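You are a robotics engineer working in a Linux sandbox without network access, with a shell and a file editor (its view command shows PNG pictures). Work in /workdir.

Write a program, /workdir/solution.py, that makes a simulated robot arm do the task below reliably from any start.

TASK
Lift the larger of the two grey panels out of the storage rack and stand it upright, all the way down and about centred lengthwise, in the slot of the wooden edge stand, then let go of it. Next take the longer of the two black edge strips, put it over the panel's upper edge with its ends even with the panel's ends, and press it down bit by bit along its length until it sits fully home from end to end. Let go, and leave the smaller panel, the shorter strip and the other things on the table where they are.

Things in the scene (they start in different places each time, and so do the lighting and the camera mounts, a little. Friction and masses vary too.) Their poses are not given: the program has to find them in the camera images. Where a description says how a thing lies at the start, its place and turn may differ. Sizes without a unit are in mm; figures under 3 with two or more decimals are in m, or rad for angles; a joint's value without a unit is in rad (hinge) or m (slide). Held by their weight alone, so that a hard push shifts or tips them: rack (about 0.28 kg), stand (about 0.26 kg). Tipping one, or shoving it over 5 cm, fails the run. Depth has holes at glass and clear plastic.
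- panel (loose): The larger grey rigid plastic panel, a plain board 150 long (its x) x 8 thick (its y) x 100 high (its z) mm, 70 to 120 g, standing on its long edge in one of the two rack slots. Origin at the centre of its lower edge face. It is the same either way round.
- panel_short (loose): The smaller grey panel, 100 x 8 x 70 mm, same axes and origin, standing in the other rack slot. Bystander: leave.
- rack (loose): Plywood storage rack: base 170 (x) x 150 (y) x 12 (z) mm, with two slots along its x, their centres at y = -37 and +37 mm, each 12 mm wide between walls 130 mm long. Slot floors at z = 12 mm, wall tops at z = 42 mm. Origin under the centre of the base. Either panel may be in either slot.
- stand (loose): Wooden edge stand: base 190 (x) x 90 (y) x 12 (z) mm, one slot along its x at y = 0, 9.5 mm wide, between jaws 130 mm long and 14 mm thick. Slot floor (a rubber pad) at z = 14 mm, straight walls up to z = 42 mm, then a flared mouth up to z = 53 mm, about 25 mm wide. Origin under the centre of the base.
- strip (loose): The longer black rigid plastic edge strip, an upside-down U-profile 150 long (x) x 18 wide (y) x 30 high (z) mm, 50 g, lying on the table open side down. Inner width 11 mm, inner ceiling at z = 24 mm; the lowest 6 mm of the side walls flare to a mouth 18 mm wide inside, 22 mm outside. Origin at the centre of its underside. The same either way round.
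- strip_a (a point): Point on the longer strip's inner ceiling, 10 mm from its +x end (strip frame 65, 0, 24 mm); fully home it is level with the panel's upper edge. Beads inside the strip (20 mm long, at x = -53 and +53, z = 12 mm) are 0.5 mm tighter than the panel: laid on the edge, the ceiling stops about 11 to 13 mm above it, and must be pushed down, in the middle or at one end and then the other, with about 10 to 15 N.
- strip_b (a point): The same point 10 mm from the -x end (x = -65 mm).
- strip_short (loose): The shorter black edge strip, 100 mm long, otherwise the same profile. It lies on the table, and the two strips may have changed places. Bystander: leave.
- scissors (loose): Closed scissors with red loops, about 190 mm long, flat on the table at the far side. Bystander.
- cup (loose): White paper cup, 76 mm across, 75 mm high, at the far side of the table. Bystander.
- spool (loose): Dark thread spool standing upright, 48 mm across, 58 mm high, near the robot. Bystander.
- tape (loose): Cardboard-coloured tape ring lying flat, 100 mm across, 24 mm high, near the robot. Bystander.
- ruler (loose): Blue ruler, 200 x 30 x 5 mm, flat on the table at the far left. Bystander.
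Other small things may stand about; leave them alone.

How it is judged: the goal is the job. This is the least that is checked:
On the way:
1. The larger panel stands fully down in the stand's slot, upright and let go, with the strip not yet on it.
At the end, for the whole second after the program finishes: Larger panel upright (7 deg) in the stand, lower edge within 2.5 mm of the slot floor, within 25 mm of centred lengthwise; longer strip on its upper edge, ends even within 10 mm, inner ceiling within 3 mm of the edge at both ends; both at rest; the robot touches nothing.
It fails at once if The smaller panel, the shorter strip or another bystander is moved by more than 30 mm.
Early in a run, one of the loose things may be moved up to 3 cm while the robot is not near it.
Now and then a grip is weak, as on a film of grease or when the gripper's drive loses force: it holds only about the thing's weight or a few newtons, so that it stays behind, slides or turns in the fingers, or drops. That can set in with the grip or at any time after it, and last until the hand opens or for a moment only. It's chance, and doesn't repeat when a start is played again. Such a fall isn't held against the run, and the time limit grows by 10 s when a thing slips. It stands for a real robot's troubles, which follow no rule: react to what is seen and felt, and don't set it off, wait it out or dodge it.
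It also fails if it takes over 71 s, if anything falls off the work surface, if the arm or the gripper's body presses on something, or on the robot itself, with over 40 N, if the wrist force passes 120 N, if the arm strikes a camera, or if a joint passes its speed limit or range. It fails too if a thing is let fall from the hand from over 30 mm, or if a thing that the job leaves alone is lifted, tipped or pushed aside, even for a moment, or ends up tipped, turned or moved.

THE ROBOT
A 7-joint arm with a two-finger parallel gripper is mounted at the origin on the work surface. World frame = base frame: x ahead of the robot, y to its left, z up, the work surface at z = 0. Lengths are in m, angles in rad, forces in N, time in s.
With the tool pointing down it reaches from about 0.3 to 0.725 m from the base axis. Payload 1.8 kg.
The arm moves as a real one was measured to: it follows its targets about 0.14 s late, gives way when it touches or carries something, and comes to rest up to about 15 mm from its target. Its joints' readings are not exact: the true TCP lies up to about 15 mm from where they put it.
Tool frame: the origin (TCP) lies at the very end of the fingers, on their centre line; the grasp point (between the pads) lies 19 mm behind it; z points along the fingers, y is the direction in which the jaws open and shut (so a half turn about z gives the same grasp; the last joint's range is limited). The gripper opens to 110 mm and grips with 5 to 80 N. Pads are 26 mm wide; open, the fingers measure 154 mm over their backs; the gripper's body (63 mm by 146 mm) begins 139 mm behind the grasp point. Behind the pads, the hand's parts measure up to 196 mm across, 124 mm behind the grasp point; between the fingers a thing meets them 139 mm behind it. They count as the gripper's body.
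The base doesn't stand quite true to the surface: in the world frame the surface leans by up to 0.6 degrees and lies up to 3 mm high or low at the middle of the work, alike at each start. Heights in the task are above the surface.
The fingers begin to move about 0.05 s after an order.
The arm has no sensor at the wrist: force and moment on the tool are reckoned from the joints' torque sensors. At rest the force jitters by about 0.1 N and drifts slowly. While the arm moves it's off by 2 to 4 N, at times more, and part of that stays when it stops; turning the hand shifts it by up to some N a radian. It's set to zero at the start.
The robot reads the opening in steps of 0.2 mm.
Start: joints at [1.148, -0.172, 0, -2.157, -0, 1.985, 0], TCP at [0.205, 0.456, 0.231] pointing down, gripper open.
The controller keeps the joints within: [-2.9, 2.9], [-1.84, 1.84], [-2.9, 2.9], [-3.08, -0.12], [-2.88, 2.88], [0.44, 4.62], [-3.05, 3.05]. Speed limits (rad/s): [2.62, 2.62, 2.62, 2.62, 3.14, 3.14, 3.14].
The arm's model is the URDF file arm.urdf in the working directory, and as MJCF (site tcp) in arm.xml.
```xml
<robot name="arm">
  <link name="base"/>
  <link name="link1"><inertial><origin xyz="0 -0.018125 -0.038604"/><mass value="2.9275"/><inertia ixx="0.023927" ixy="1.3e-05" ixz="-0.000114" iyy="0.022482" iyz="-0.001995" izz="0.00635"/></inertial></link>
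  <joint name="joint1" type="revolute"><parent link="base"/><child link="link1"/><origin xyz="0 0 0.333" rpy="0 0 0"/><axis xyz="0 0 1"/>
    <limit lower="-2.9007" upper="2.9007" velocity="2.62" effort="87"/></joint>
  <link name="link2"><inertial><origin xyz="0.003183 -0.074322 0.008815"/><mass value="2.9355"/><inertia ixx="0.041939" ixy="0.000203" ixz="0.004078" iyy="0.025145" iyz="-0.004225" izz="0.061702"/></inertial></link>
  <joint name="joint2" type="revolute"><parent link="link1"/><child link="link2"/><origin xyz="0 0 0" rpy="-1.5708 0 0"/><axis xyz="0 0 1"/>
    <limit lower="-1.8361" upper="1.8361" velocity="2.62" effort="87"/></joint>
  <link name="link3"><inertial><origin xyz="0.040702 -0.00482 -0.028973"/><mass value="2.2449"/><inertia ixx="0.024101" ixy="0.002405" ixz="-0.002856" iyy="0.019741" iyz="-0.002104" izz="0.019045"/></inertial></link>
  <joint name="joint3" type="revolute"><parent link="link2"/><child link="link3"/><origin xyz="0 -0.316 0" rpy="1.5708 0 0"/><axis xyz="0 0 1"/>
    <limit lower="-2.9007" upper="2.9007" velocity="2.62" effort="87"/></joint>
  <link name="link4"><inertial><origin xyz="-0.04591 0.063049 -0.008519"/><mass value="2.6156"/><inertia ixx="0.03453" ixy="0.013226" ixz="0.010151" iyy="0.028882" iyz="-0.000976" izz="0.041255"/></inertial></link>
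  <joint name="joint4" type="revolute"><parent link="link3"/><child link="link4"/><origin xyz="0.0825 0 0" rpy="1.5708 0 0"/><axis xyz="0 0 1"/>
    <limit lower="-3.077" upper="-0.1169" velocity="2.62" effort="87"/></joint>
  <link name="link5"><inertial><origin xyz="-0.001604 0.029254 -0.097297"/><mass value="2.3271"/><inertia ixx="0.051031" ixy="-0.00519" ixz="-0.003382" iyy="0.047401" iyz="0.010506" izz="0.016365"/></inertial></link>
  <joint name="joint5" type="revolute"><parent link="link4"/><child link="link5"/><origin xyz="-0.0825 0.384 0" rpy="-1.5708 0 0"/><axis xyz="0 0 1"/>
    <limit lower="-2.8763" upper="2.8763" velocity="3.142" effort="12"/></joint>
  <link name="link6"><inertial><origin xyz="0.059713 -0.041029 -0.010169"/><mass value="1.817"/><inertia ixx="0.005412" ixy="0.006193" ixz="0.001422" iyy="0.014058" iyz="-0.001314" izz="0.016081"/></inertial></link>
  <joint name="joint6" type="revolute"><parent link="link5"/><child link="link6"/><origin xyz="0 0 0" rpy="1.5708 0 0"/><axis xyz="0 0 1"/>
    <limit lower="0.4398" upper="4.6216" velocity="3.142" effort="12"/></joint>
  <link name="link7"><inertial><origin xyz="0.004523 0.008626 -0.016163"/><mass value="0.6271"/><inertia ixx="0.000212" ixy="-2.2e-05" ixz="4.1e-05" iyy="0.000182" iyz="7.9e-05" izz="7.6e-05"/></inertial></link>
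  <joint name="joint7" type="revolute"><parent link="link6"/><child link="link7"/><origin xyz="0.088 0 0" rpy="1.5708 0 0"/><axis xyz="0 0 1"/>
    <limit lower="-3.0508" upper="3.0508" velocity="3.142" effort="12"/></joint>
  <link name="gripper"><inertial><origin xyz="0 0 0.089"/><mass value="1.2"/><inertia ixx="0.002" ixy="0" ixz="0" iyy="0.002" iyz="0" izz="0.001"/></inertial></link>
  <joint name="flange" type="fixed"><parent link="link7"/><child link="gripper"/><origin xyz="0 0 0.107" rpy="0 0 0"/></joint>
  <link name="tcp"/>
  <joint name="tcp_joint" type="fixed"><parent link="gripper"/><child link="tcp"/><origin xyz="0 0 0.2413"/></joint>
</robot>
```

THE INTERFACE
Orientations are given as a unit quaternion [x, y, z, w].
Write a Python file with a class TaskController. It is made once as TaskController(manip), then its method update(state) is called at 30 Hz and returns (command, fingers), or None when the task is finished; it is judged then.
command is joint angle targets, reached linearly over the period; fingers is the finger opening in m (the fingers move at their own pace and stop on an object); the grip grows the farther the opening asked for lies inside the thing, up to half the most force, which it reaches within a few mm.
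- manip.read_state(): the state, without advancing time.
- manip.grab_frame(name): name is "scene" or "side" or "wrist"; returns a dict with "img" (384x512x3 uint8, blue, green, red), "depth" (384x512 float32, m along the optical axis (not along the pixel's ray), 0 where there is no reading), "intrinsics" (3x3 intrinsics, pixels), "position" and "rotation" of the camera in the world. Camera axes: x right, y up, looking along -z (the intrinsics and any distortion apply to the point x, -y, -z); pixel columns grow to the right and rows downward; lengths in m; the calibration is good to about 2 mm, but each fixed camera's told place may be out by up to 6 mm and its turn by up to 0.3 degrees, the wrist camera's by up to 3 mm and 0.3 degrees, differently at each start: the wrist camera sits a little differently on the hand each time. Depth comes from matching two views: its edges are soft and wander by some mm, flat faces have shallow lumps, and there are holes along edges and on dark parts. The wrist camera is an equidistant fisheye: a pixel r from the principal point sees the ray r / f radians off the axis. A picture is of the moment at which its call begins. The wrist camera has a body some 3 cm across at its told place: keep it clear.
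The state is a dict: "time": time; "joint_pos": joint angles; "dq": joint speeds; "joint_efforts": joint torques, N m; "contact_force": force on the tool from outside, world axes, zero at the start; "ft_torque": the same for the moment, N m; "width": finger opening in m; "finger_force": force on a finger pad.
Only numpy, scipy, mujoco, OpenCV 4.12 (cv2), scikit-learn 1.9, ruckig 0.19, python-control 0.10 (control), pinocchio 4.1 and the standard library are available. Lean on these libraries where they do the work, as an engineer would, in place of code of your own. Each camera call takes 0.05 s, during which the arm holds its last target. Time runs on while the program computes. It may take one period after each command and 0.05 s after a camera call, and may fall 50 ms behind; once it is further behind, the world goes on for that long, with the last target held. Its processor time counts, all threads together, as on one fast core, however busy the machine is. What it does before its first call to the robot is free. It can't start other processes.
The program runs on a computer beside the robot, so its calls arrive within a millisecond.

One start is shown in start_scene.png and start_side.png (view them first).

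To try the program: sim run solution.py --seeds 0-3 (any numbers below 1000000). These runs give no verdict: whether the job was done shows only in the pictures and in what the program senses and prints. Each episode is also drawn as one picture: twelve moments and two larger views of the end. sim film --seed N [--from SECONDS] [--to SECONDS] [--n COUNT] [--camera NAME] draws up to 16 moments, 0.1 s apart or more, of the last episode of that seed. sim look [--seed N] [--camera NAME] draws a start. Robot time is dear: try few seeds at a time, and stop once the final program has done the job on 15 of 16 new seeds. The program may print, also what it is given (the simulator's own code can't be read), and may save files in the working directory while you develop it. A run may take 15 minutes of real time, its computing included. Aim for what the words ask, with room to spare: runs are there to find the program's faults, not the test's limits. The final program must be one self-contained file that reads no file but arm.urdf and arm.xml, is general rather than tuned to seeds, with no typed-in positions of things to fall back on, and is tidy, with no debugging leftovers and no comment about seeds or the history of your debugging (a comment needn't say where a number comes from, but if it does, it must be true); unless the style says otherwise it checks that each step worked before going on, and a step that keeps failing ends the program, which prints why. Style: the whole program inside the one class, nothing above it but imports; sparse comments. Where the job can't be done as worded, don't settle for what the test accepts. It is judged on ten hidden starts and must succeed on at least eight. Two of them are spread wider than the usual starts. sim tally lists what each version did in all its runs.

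```bash
cd /workdir; ls -la; cat arm.xml; sim --help; nproc
```

View /workdir/start_scene.png

View /workdir/start_side.png

```text
total 560
drwxr-xr-x  3 agent agent   4096 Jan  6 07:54 .
drwxr-xr-x 23 root  root    4096 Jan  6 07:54 ..
-rw-r--r--  1 agent agent   3548 Jan  1  1970 arm.urdf
-rw-r--r--  1 agent agent   2515 Jan  1  1970 arm.xml
drwxr-xr-x  2 agent agent   4096 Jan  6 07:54 pics
-rw-r--r--  1 agent agent 272251 Jan  1  1970 start_scene.png
-rw-r--r--  1 agent agent 277542 Jan  1  1970 start_side.png
<mujoco model="arm">
  <compiler angle="radian" eulerseq="XYZ"/>
  <worldbody>
    <body name="link1" pos="0 0 0.333" euler="0 0 0">
      <joint name="joint1" axis="0 0 1" range="-2.9007 2.9007" armature="0.22"/>
      <inertial pos="0 -0.018125 -0.038604" mass="2.9275" fullinertia="0.023927 0.022482 0.00635 1.3e-05 -0.000114 -0.001995"/>
      <body name="link2" pos="0 0 0" euler="-1.5708 0 0">
        <joint name="joint2" axis="0 0 1" range="-1.8361 1.8361" armature="0.194"/>
        <inertial pos="0.003183 -0.074322 0.008815" mass="2.9355" fullinertia="0.041939 0.025145 0.061702 0.000203 0.004078 -0.004225"/>
        <body name="link3" pos="0 -0.316 0" euler="1.5708 0 0">
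          <joint name="joint3" axis="0 0 1" range="-2.9007 2.9007" armature="0.172"/>
          <inertial pos="0.040702 -0.00482 -0.028973" mass="2.2449" fullinertia="0.024101 0.019741 0.019045 0.002405 -0.002856 -0.002104"/>
          <body name="link4" pos="0.0825 0 0" euler="1.5708 0 0">
            <joint name="joint4" axis="0 0 1" range="-3.077 -0.1169" armature="0.162"/>
            <inertial pos="-0.04591 0.063049 -0.008519" mass="2.6156" fullinertia="0.03453 0.028882 0.041255 0.013226 0.010151 -0.000976"/>
            <body name="link5" pos="-0.0825 0.384 0" euler="-1.5708 0 0">
              <joint name="joint5" axis="0 0 1" range="-2.8763 2.8763" armature="0.018"/>
              <inertial pos="-0.001604 0.029254 -0.097297" mass="2.3271" fullinertia="0.051031 0.047401 0.016365 -0.00519 -0.003382 0.010506"/>
              <body name="link6" pos="0 0 0" euler="1.5708 0 0">
                <joint name="joint6" axis="0 0 1" range="0.4398 4.6216" armature="0.047"/>
                <inertial pos="0.059713 -0.041029 -0.010169" mass="1.817" fullinertia="0.005412 0.014058 0.016081 0.006193 0.001422 -0.001314"/>
                <body name="link7" pos="0.088 0 0" euler="1.5708 0 0">
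                  <joint name="joint7" axis="0 0 1" range="-3.0508 3.0508" armature="0.038"/>
                  <inertial pos="0.004523 0.008626 -0.016163" mass="0.6271" fullinertia="0.000212 0.000182 7.6e-05 -2.2e-05 4.1e-05 7.9e-05"/>
                  <body name="gripper" pos="0 0 0.107" euler="0 0 0">
                    <inertial pos="0 0 0.089" mass="1.2" diaginertia="0.002 0.002 0.001"/>
                    <site name="tcp" pos="0 0 0.2413"/>
                  </body>
                </body>
              </body>
            </body>
          </body>
        </body>
      </body>
    </body>
  </worldbody>
</mujoco>usage: sim [-h] {run,look,film,tally} ...

positional arguments:
  {run,look,film,tally}

options:
  -h, --help            show this help message and exit
4
```

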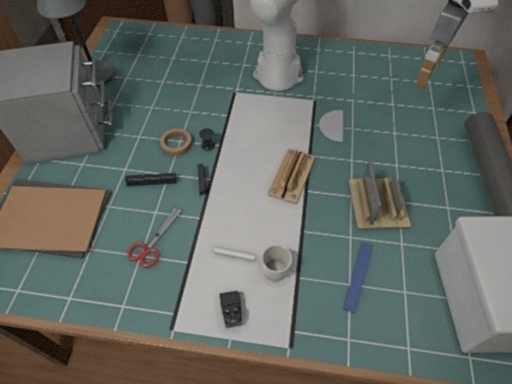

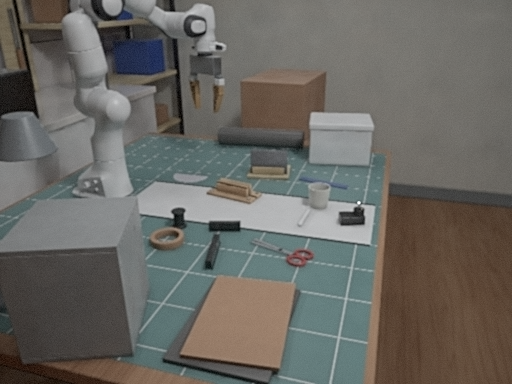

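```bash
cd /workdir; for c in run look film tally; do sim $c --help; done; for s in 1 2 3 4 5 6; do sim look --seed $s; done; ls pics; python -c "import matplotlib; print('mpl')"
```

```text
usage: sim run [-h] [--seeds SEEDS] [--film] program

positional arguments:
  program

options:
  -h, --help     show this help message and exit
  --seeds SEEDS
  --film
usage: sim look [-h] [--seed SEED] [--camera CAMERA]

options:
  -h, --help       show this help message and exit
  --seed SEED
  --camera CAMERA
usage: sim film [-h] [--seed SEED] [--from START] [--to STOP] [--n N]
                [--camera CAMERA]

options:
  -h, --help       show this help message and exit
  --seed SEED
  --from START
  --to STOP
  --n N
  --camera CAMERA
usage: sim tally [-h] [program]

positional arguments:
  program

options:
  -h, --help  show this help message and exit
picture: /workdir/pics/look_1.png
picture: /workdir/pics/look_2.png
picture: /workdir/pics/look_3.png
picture: /workdir/pics/look_4.png
picture: /workdir/pics/look_5.png
picture: /workdir/pics/look_6.png
look_1.png
look_2.png
look_3.png
look_4.png
look_5.png
look_6.png
mpl
```

```bash
cd /workdir; python -c "
import cv2,numpy as np
I=[cv2.imread(f'pics/look_{i}.png') for i in range(1,7)]
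print(I[0].shape)
cv2.imwrite('m.png',np.vstack([np.hstack(I[:3]),np.hstack(I[3:])]))"
```

View /workdir/m.png

```text
(384, 512, 3)
```

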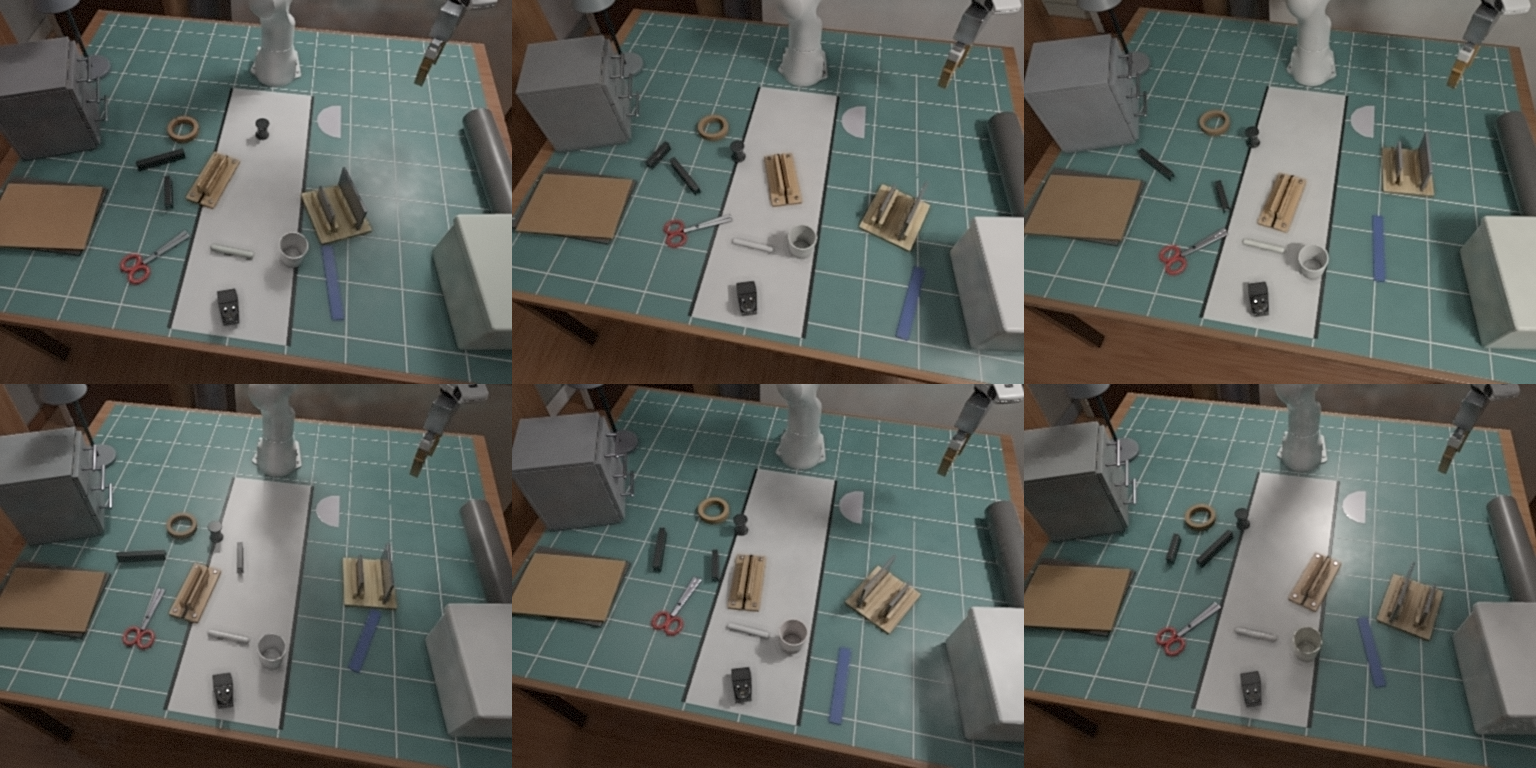

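```bash
cd /workdir; mkdir -p dev data; cat > dev/probe.py <<'E'
import numpy as np, mujoco, pickle, time
from scipy.spatial.transform import Rotation as Ro
class TaskController:
    def __init__(s, manip):
        s.m=mujoco.MjModel.from_xml_path('arm.xml'); s.d=mujoco.MjData(s.m)
        s.manip=manip; s.gen=s.run(); s.log=[]; s.fr=[]; s.w=0.11
    def fk(s,q):
        s.d.qpos[:]=q; mujoco.mj_kinematics(s.m,s.d); mujoco.mj_comPos(s.m,s.d)
        return s.d.site_xpos[0].copy(), s.d.site_xmat[0].reshape(3,3).copy()
    def ik(s,p,R,q):
        q=q.copy(); J=np.zeros((6,7))
        for i in range(30):
            pp,RR=s.fk(q); mujoco.mj_jacSite(s.m,s.d,J[:3],J[3:],0)
            e=np.r_[p-pp,Ro.from_matrix(R@RR.T).as_rotvec()]
            if np.abs(e).max()<1e-6: break
            J[:,2]=0
            q+=J.T@np.linalg.solve(J@J.T+1e-5*np.eye(6),e)
        return q
    def R(s,yaw):
        c,n=np.cos(yaw),np.sin(yaw); return np.array([[c,n,0],[n,-c,0],[0,0,-1.]])
    def go(s,p,yaw,T):
        q1=s.ik(np.array(p),s.R(yaw),s.q); q0=s.q.copy(); n=int(T*30)
        for i in range(n):
            u=(i+1)/n; s.q=q0+(q1-q0)*(10*u**3-15*u**4+6*u**5); yield
        for i in range(30): yield
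    def snap(s,names):
        for n in names:
            f=s.manip.grab_frame(n); f['name']=n; f['st']=s.manip.read_state(); f['tcp']=s.fk(f['st']['joint_pos']); s.fr.append(f)
    def run(s):
        s.q=np.array(s.st['joint_pos']); print(s.st, s.fk(s.q))
        s.snap(['scene','side','wrist']); yield
        for p,yaw in [((.45,.28,.25),0),((.45,.28,.16),0),((.45,0,.25),0),((.45,0,.12),0),((.42,-.22,.25),0),((.42,-.22,.12),0),((.42,-.22,.12),-1.57)]:
            yield from s.go(p,yaw,1.5)
            s.snap(['wrist','scene','side']); print(p, s.fk(s.st['joint_pos'])[0]-p, s.st['contact_force']); yield
        s.w=0.02
        for i in range(40): yield
        s.snap(['wrist'])
        pickle.dump((s.log,s.fr),open('data/probe_%d.pkl'%(time.time()%100000),'wb'))
    def update(s,st):
        s.st=st
        try: next(s.gen)
        except StopIteration: return None
        s.log.append((st,s.q.copy()))
        return s.q,s.w
E
time sim run dev/probe.py --seeds 4; ls data
```

```text
seed 4: ran (21.73 s, 0.08 s of it while the program computed)
  peaks (forces smoothed over 0.04 s; joint_speed as a share of its limit): {'wrist_N': 1.85, 'joint_speed': 0.6}
  printed:
    {'time': 0.0, 'joint_pos': array([ 1.14800430e+00, -1.70840890e-01, -9.64632960e-04, -2.15614435e+00,
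            4.92981726e-06,  1.98519073e+00, -1.69164965e-05]), 'dq': array([-3.53695246e-04, -2.77882729e-04, -5.16847238e-04, -9.35483133e-05,
            2.84863564e-04,  3.25646826e-05,  7.69535872e-05]), 'joint_efforts': array([ 7.76475998e-02, -2.73567481e+01,  2.05073197e-02,  2.50515089e+01,
            7.07818343e-01,  2.69526532e+00, -6.53365303e-02]), 'contact_force': array([0., 0., 0.]), 'ft_torque': array([ 0.00920237, -0.00660953,  0.00988229]), 'finger_force': 0.0, 'width': 0.110432} (array([0.20566671, 0.45600917, 0.23097744]), array([[ 4.11160163e-01,  9.11563096e-01, -2.06590487e-04],
           [ 9.11563112e-01, -4.11160178e-01, -3.05679364e-05],
           [-1.12806384e-04, -1.75751950e-04, -9.99999978e-01]]))
    (0.45, 0.28, 0.25) [-0.0012131  -0.00168569 -0.00374297] [ 0.45848956  5.50536695 -0.06706482]
    (0.45, 0.28, 0.16) [ 0.00026292 -0.00096736 -0.00013678] [1.75078661 5.25489027 0.42761942]
    (0.45, 0, 0.25) [ 0.00687623  0.00327414 -0.00359573] [ 3.08880546  6.21862423 -0.28703287]
    (0.45, 0, 0.12) [-0.00074079  0.00326267  0.00016393] [2.19617935 5.20797446 0.20769847]
    (0.42, -0.22, 0.25) [ 0.00428191  0.00145447 -0.00688007] [1.18813769 6.27065479 0.18878634]
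    (0.42, -0.22, 0.12) [0.00040834 0.00336277 0.00022386] [1.62709533 4.14724067 0.44516419]
    (0.42, -0.22, 0.12) [0.00041905 0.00333276 0.0002295 ] [7.70480617 6.43339911 0.80798079]
seed 4 drawn, picture: /workdir/pics/film_1_4.png
1 run
probe_22206.pkl

real	0m32.282s
user	0m0.024s
sys	0m0.007s
```

```bash
cd /workdir; cat > dev/v1.py <<'E'
import pickle,sys,numpy as np,cv2
np.set_printoptions(precision=4,suppress=True,linewidth=150)
log,fr=pickle.load(open(sys.argv[1],'rb'))
T=[]
for f in fr:
    p,R=f['tcp']
    if f['name']=='wrist':
        print(R.T@(f['position']-p), (R.T@np.array(f['rotation'])).ravel() if np.size(f['rotation'])==9 else f['rotation'])
    if f['name']=='wrist' or f is fr[0] or f is fr[1]:
        d=f['depth']; mx=.6 if f['name']=='wrist' else 2
        c=cv2.applyColorMap(np.clip(d/mx*255,0,255).astype(np.uint8),cv2.COLORMAP_TURBO); c[d==0]=0
        T.append(np.hstack([f['img'],c]))
for f in fr[:3]: print({k:v for k,v in f.items() if k not in('img','depth','st')})
T.append(T[0]*0)
cv2.imwrite('m.png',np.vstack([np.hstack(T[i:i+2]) for i in range(0,6,2)]))
cv2.imwrite('m2.png',np.vstack([np.hstack(T[i:i+2]) for i in range(6,12,2)]))
E
python dev/v1.py data/probe*
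```

View /workdir/m.png

View /workdir/m2.png

```text
[ 0.0853 -0.0108 -0.2207] [-0.1245  0.0268 -0.2082  0.9698]
[ 0.0853 -0.0108 -0.2207] [-0.0865  0.0892 -0.6955  0.7077]
[ 0.0853 -0.0108 -0.2207] [-0.0948  0.0904 -0.6954  0.7066]
[ 0.0853 -0.0108 -0.2207] [ 0.0902 -0.0945  0.7039 -0.6982]
[ 0.0853 -0.0108 -0.2207] [ 0.0915 -0.0946  0.704  -0.6979]
[ 0.0853 -0.0108 -0.2207] [ 0.0879 -0.091   0.7047 -0.6981]
[ 0.0853 -0.0108 -0.2207] [ 0.09   -0.0947  0.7044 -0.6977]
[ 0.0853 -0.0108 -0.2207] [ 0.0045 -0.13    0.9915 -0.0098]
[ 0.0853 -0.0108 -0.2207] [ 0.0045 -0.13    0.9915 -0.0098]
{'intrinsics': array([[403.9771,   0.    , 258.707 ],
       [  0.    , 403.9771, 191.3511],
       [  0.    ,   0.    ,   1.    ]]), 'position': array([1.2135, 0.139 , 1.0221]), 'rotation': array([0.1925, 0.2291, 0.7284, 0.6164]), 'name': 'scene', 'tcp': (array([0.2057, 0.456 , 0.231 ]), array([[ 0.4112,  0.9115, -0.0002],
       [ 0.9115, -0.4112, -0.0001],
       [-0.0001, -0.0002, -1.    ]]))}
{'intrinsics': array([[441.8409,   0.    , 255.9406],
       [  0.    , 441.8409, 193.8357],
       [  0.    ,   0.    ,   1.    ]]), 'position': array([ 0.9985, -1.3504,  0.6551]), 'rotation': array([0.5465, 0.0888, 0.1378, 0.8213]), 'name': 'side', 'tcp': (array([0.2057, 0.456 , 0.231 ]), array([[ 0.4112,  0.9115, -0.0002],
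       [ 0.9115, -0.4112, -0.    ],
       [-0.0001, -0.0002, -1.    ]]))}
{'intrinsics': array([[306.7109,   0.    , 254.6431],
       [  0.    , 306.7109, 189.3317],
       [  0.    ,   0.    ,   1.    ]]), 'position': array([0.231 , 0.5382, 0.4517]), 'rotation': array([-0.1245,  0.0268, -0.2082,  0.9698]), 'name': 'wrist', 'tcp': (array([0.2057, 0.456 , 0.231 ]), array([[ 0.4112,  0.9116, -0.0002],
       [ 0.9116, -0.4112, -0.    ],
       [-0.0001, -0.0002, -1.    ]]))}
```

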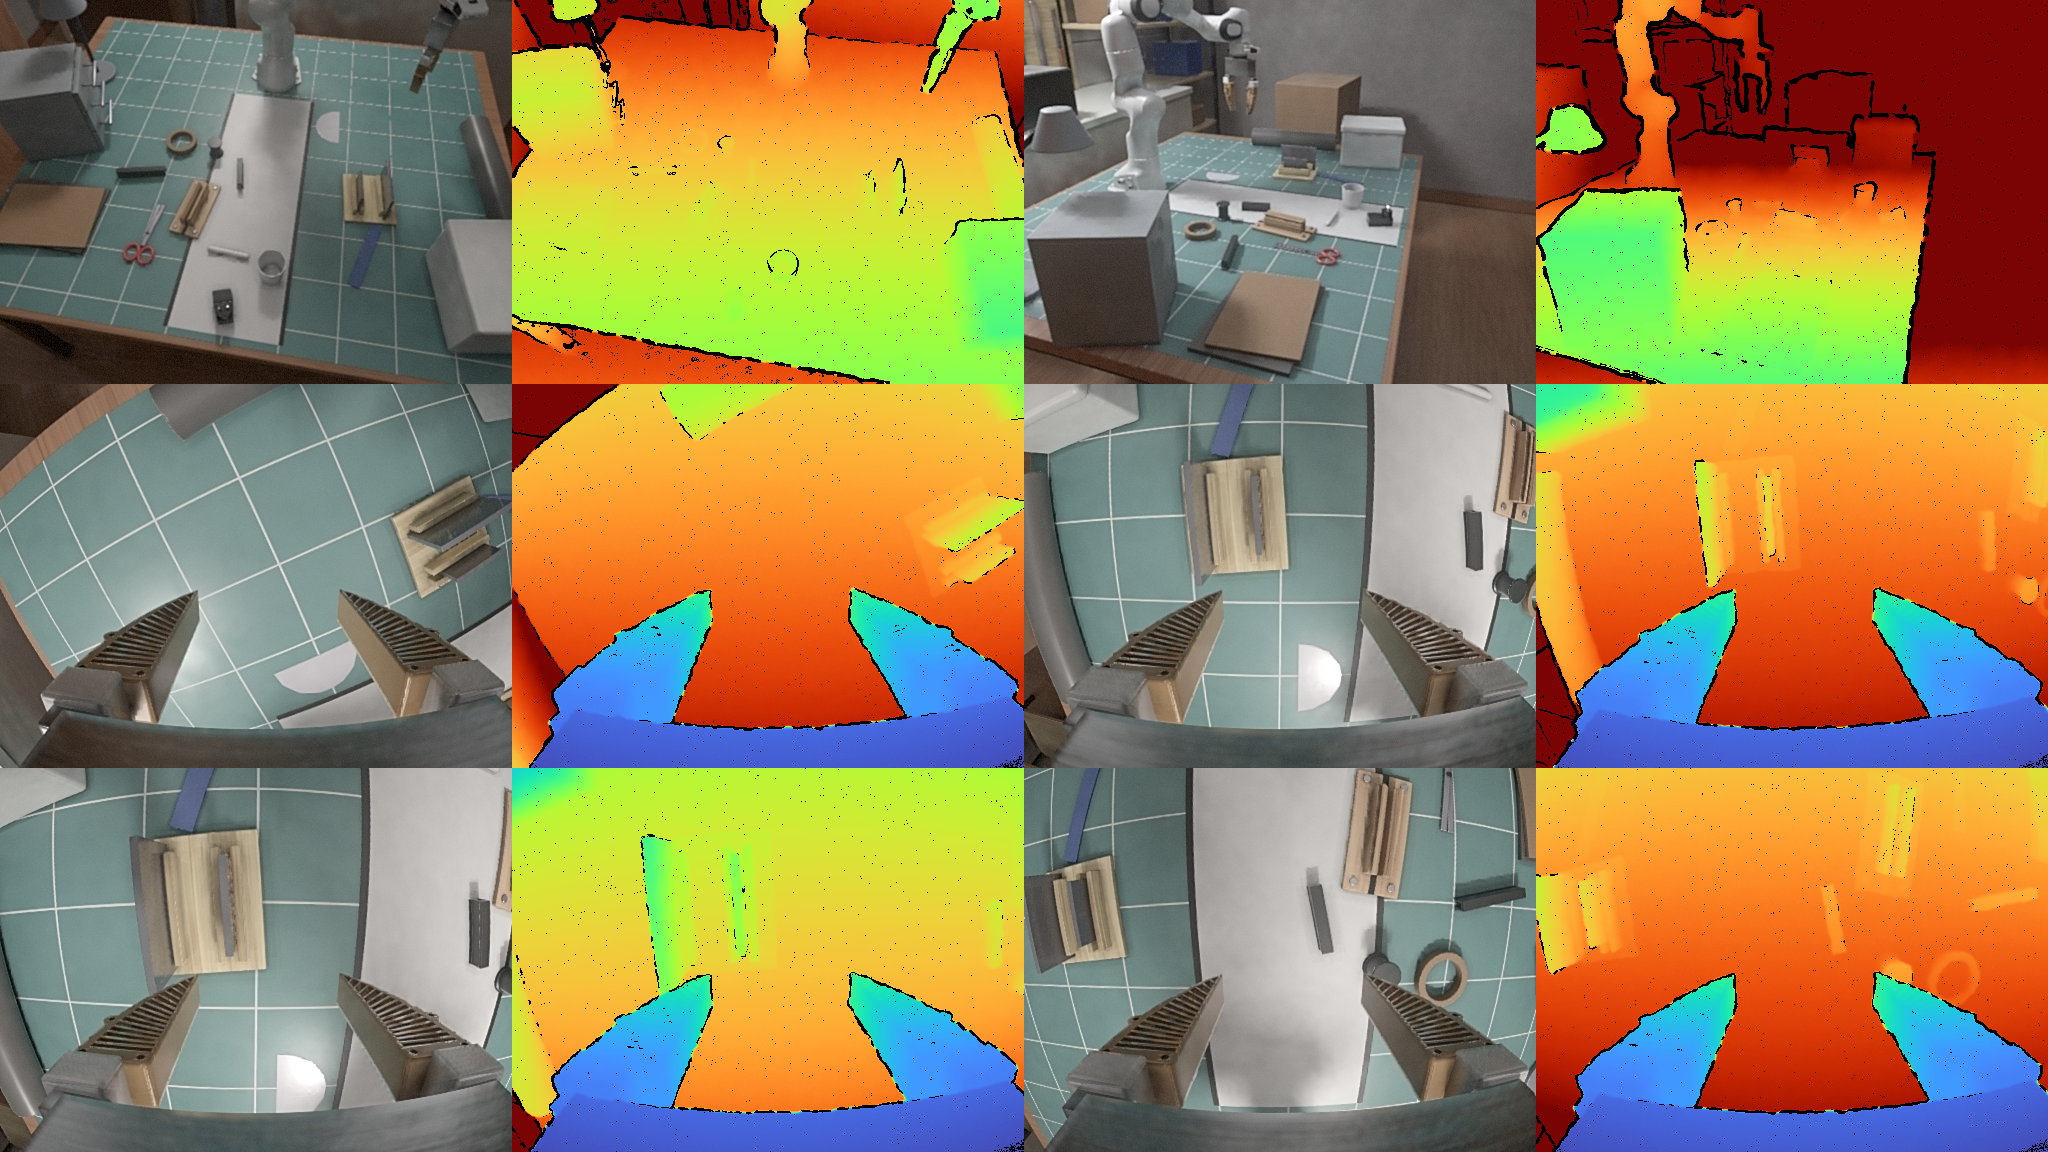

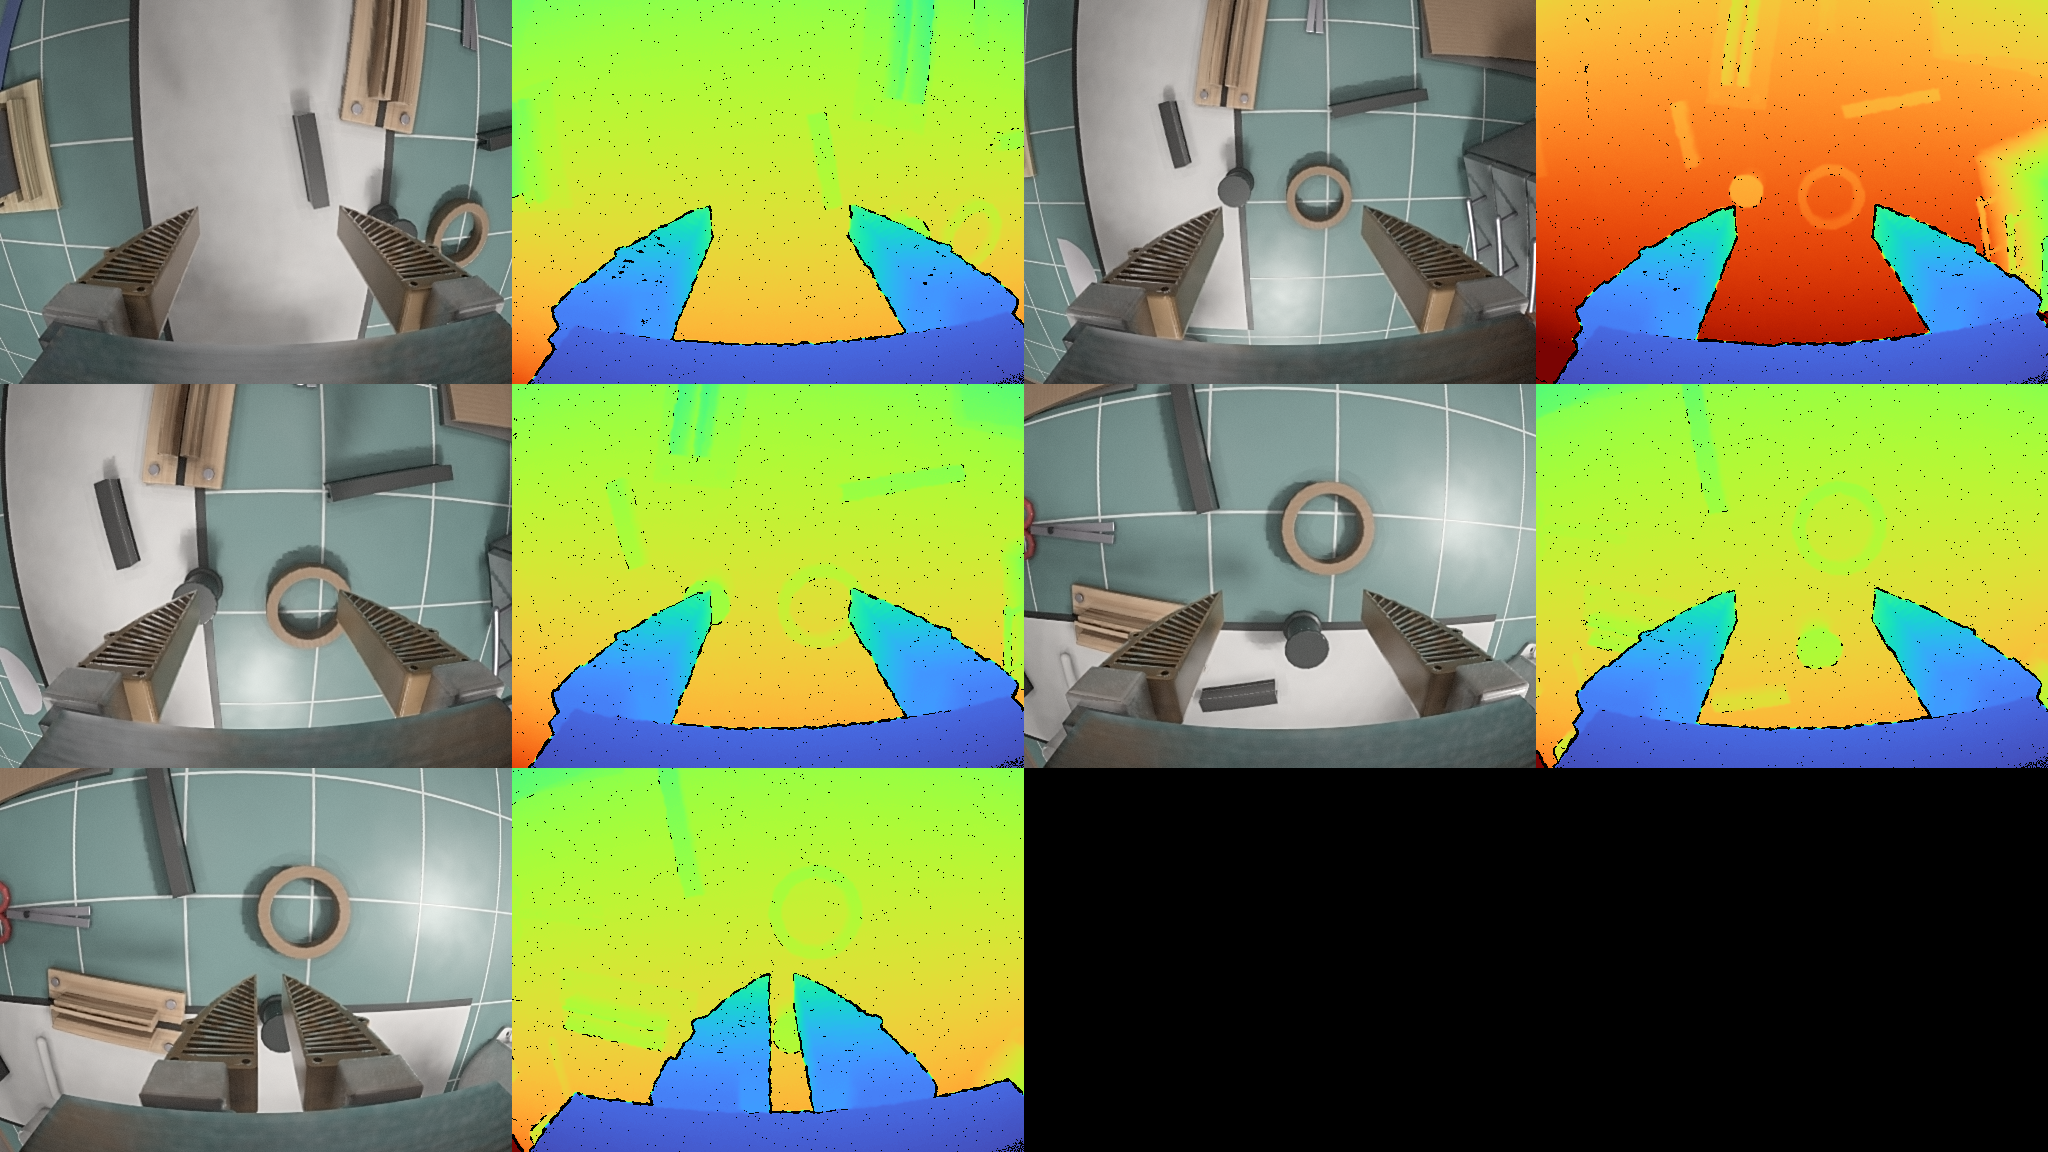

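```bash
cd /workdir; cat > dev/lib.py <<'E'
import numpy as np,cv2
from scipy.spatial.transform import Rotation as Ro
np.set_printoptions(precision=4,suppress=True,linewidth=170)
def cloud(f,fish):
    K=f['intrinsics']; v,u=np.mgrid[:384,:512]
    x=(u-K[0,2])/K[0,0]; y=(v-K[1,2])/K[1,1]
    if fish:
        r=np.hypot(x,y)+1e-9; k=np.tan(r)/r; x=x*k;y=y*k
    d=f['depth']
    P=np.stack([x*d,-y*d,-d],-1)@Ro.from_quat(f['rotation']).as_matrix().T+f['position']
    return P,d>0
def plane(P):
    m=np.abs(P[:,2])<.03
    A=np.c_[P[:,0]-.45,P[:,1],np.ones(len(P))]
    for t in (.01,.005,.003,.003):
        c=np.linalg.lstsq(A[m],P[m,2],rcond=None)[0]; r=P[:,2]-A@c; m=np.abs(r)<t
    return c,r,r[m].std()
E
cat > dev/v2.py <<'E'
import pickle,sys
from lib import *
import matplotlib; matplotlib.use('Agg'); import matplotlib.pyplot as plt
log,fr=pickle.load(open(sys.argv[1],'rb'))
fig,ax=plt.subplots(3,3,figsize=(20,18)); ax=ax.ravel(); i=0
for j,f in enumerate(fr[:-1]):
    if j>1 and f['name']!='wrist' or j==2: continue
    P,ok=cloud(f,f['name']=='wrist'); P=P[ok]; P=P[(P[:,0]>.2)&(P[:,0]<.8)&(abs(P[:,1])<.5)&(P[:,2]<.118)]
    c,r,sd=plane(P); print(f['name'],c,sd)
    o=np.argsort(r); ax[i].scatter(-P[o,1],P[o,0],c=r[o],s=3 if j<2 else 1,vmin=-.005,vmax=.07,cmap='turbo'); ax[i].set_aspect(1); ax[i].grid(); ax[i].set_xlim(-.45,.45); ax[i].set_ylim(.2,.8);i+=1
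plt.tight_layout(); plt.savefig('m.png',dpi=100)
fig,ax=plt.subplots(2,3,figsize=(20,12))
for k,f in enumerate([fr[3],fr[-1]]):
    P,ok=cloud(f,1); p,R=f['tcp']; Q=(P[ok]-p)@R; Q=Q[(Q[:,2]<.02)&(Q[:,2]>-.08)]*1000
    for a,(u,v) in zip(ax[k],[(1,2),(0,2),(1,0)]): a.scatter(Q[:,u],Q[:,v],s=2,c=Q[:,2]); a.set_aspect(1); a.grid()
    print(f['st']['width'])
plt.tight_layout(); plt.savefig('m2.png',dpi=90)
f=fr[3];p,R=f['tcp'];print(R.T@Ro.from_quat(f['rotation']).as_matrix())
E
python dev/v2.py data/probe*
```

View /workdir/m.png

View /workdir/m2.png

```text
scene [-0.0004  0.0036  0.0048] 0.0015862286448534843
side [0.0013 0.0064 0.0051] 0.001603636333164362
wrist [0.016  0.0133 0.003 ] 0.0009831933878912578
wrist [0.0158 0.0131 0.003 ] 0.0008756367938875495
wrist [0.0184 0.0046 0.0054] 0.0010102130834812857
wrist [0.0183 0.0046 0.0054] 0.0008903324932107871
wrist [ 0.0172 -0.0028  0.0047] 0.0009855153195525205
wrist [ 0.0174 -0.0016  0.0048] 0.0008302940716238979
wrist [ 0.0184 -0.002   0.0048] 0.0008338366698219433
0.109984
0.019936
[[ 0.0008  0.9676  0.2525]
 [ 1.     -0.0007 -0.0001]
 [ 0.0001  0.2525 -0.9676]]
```

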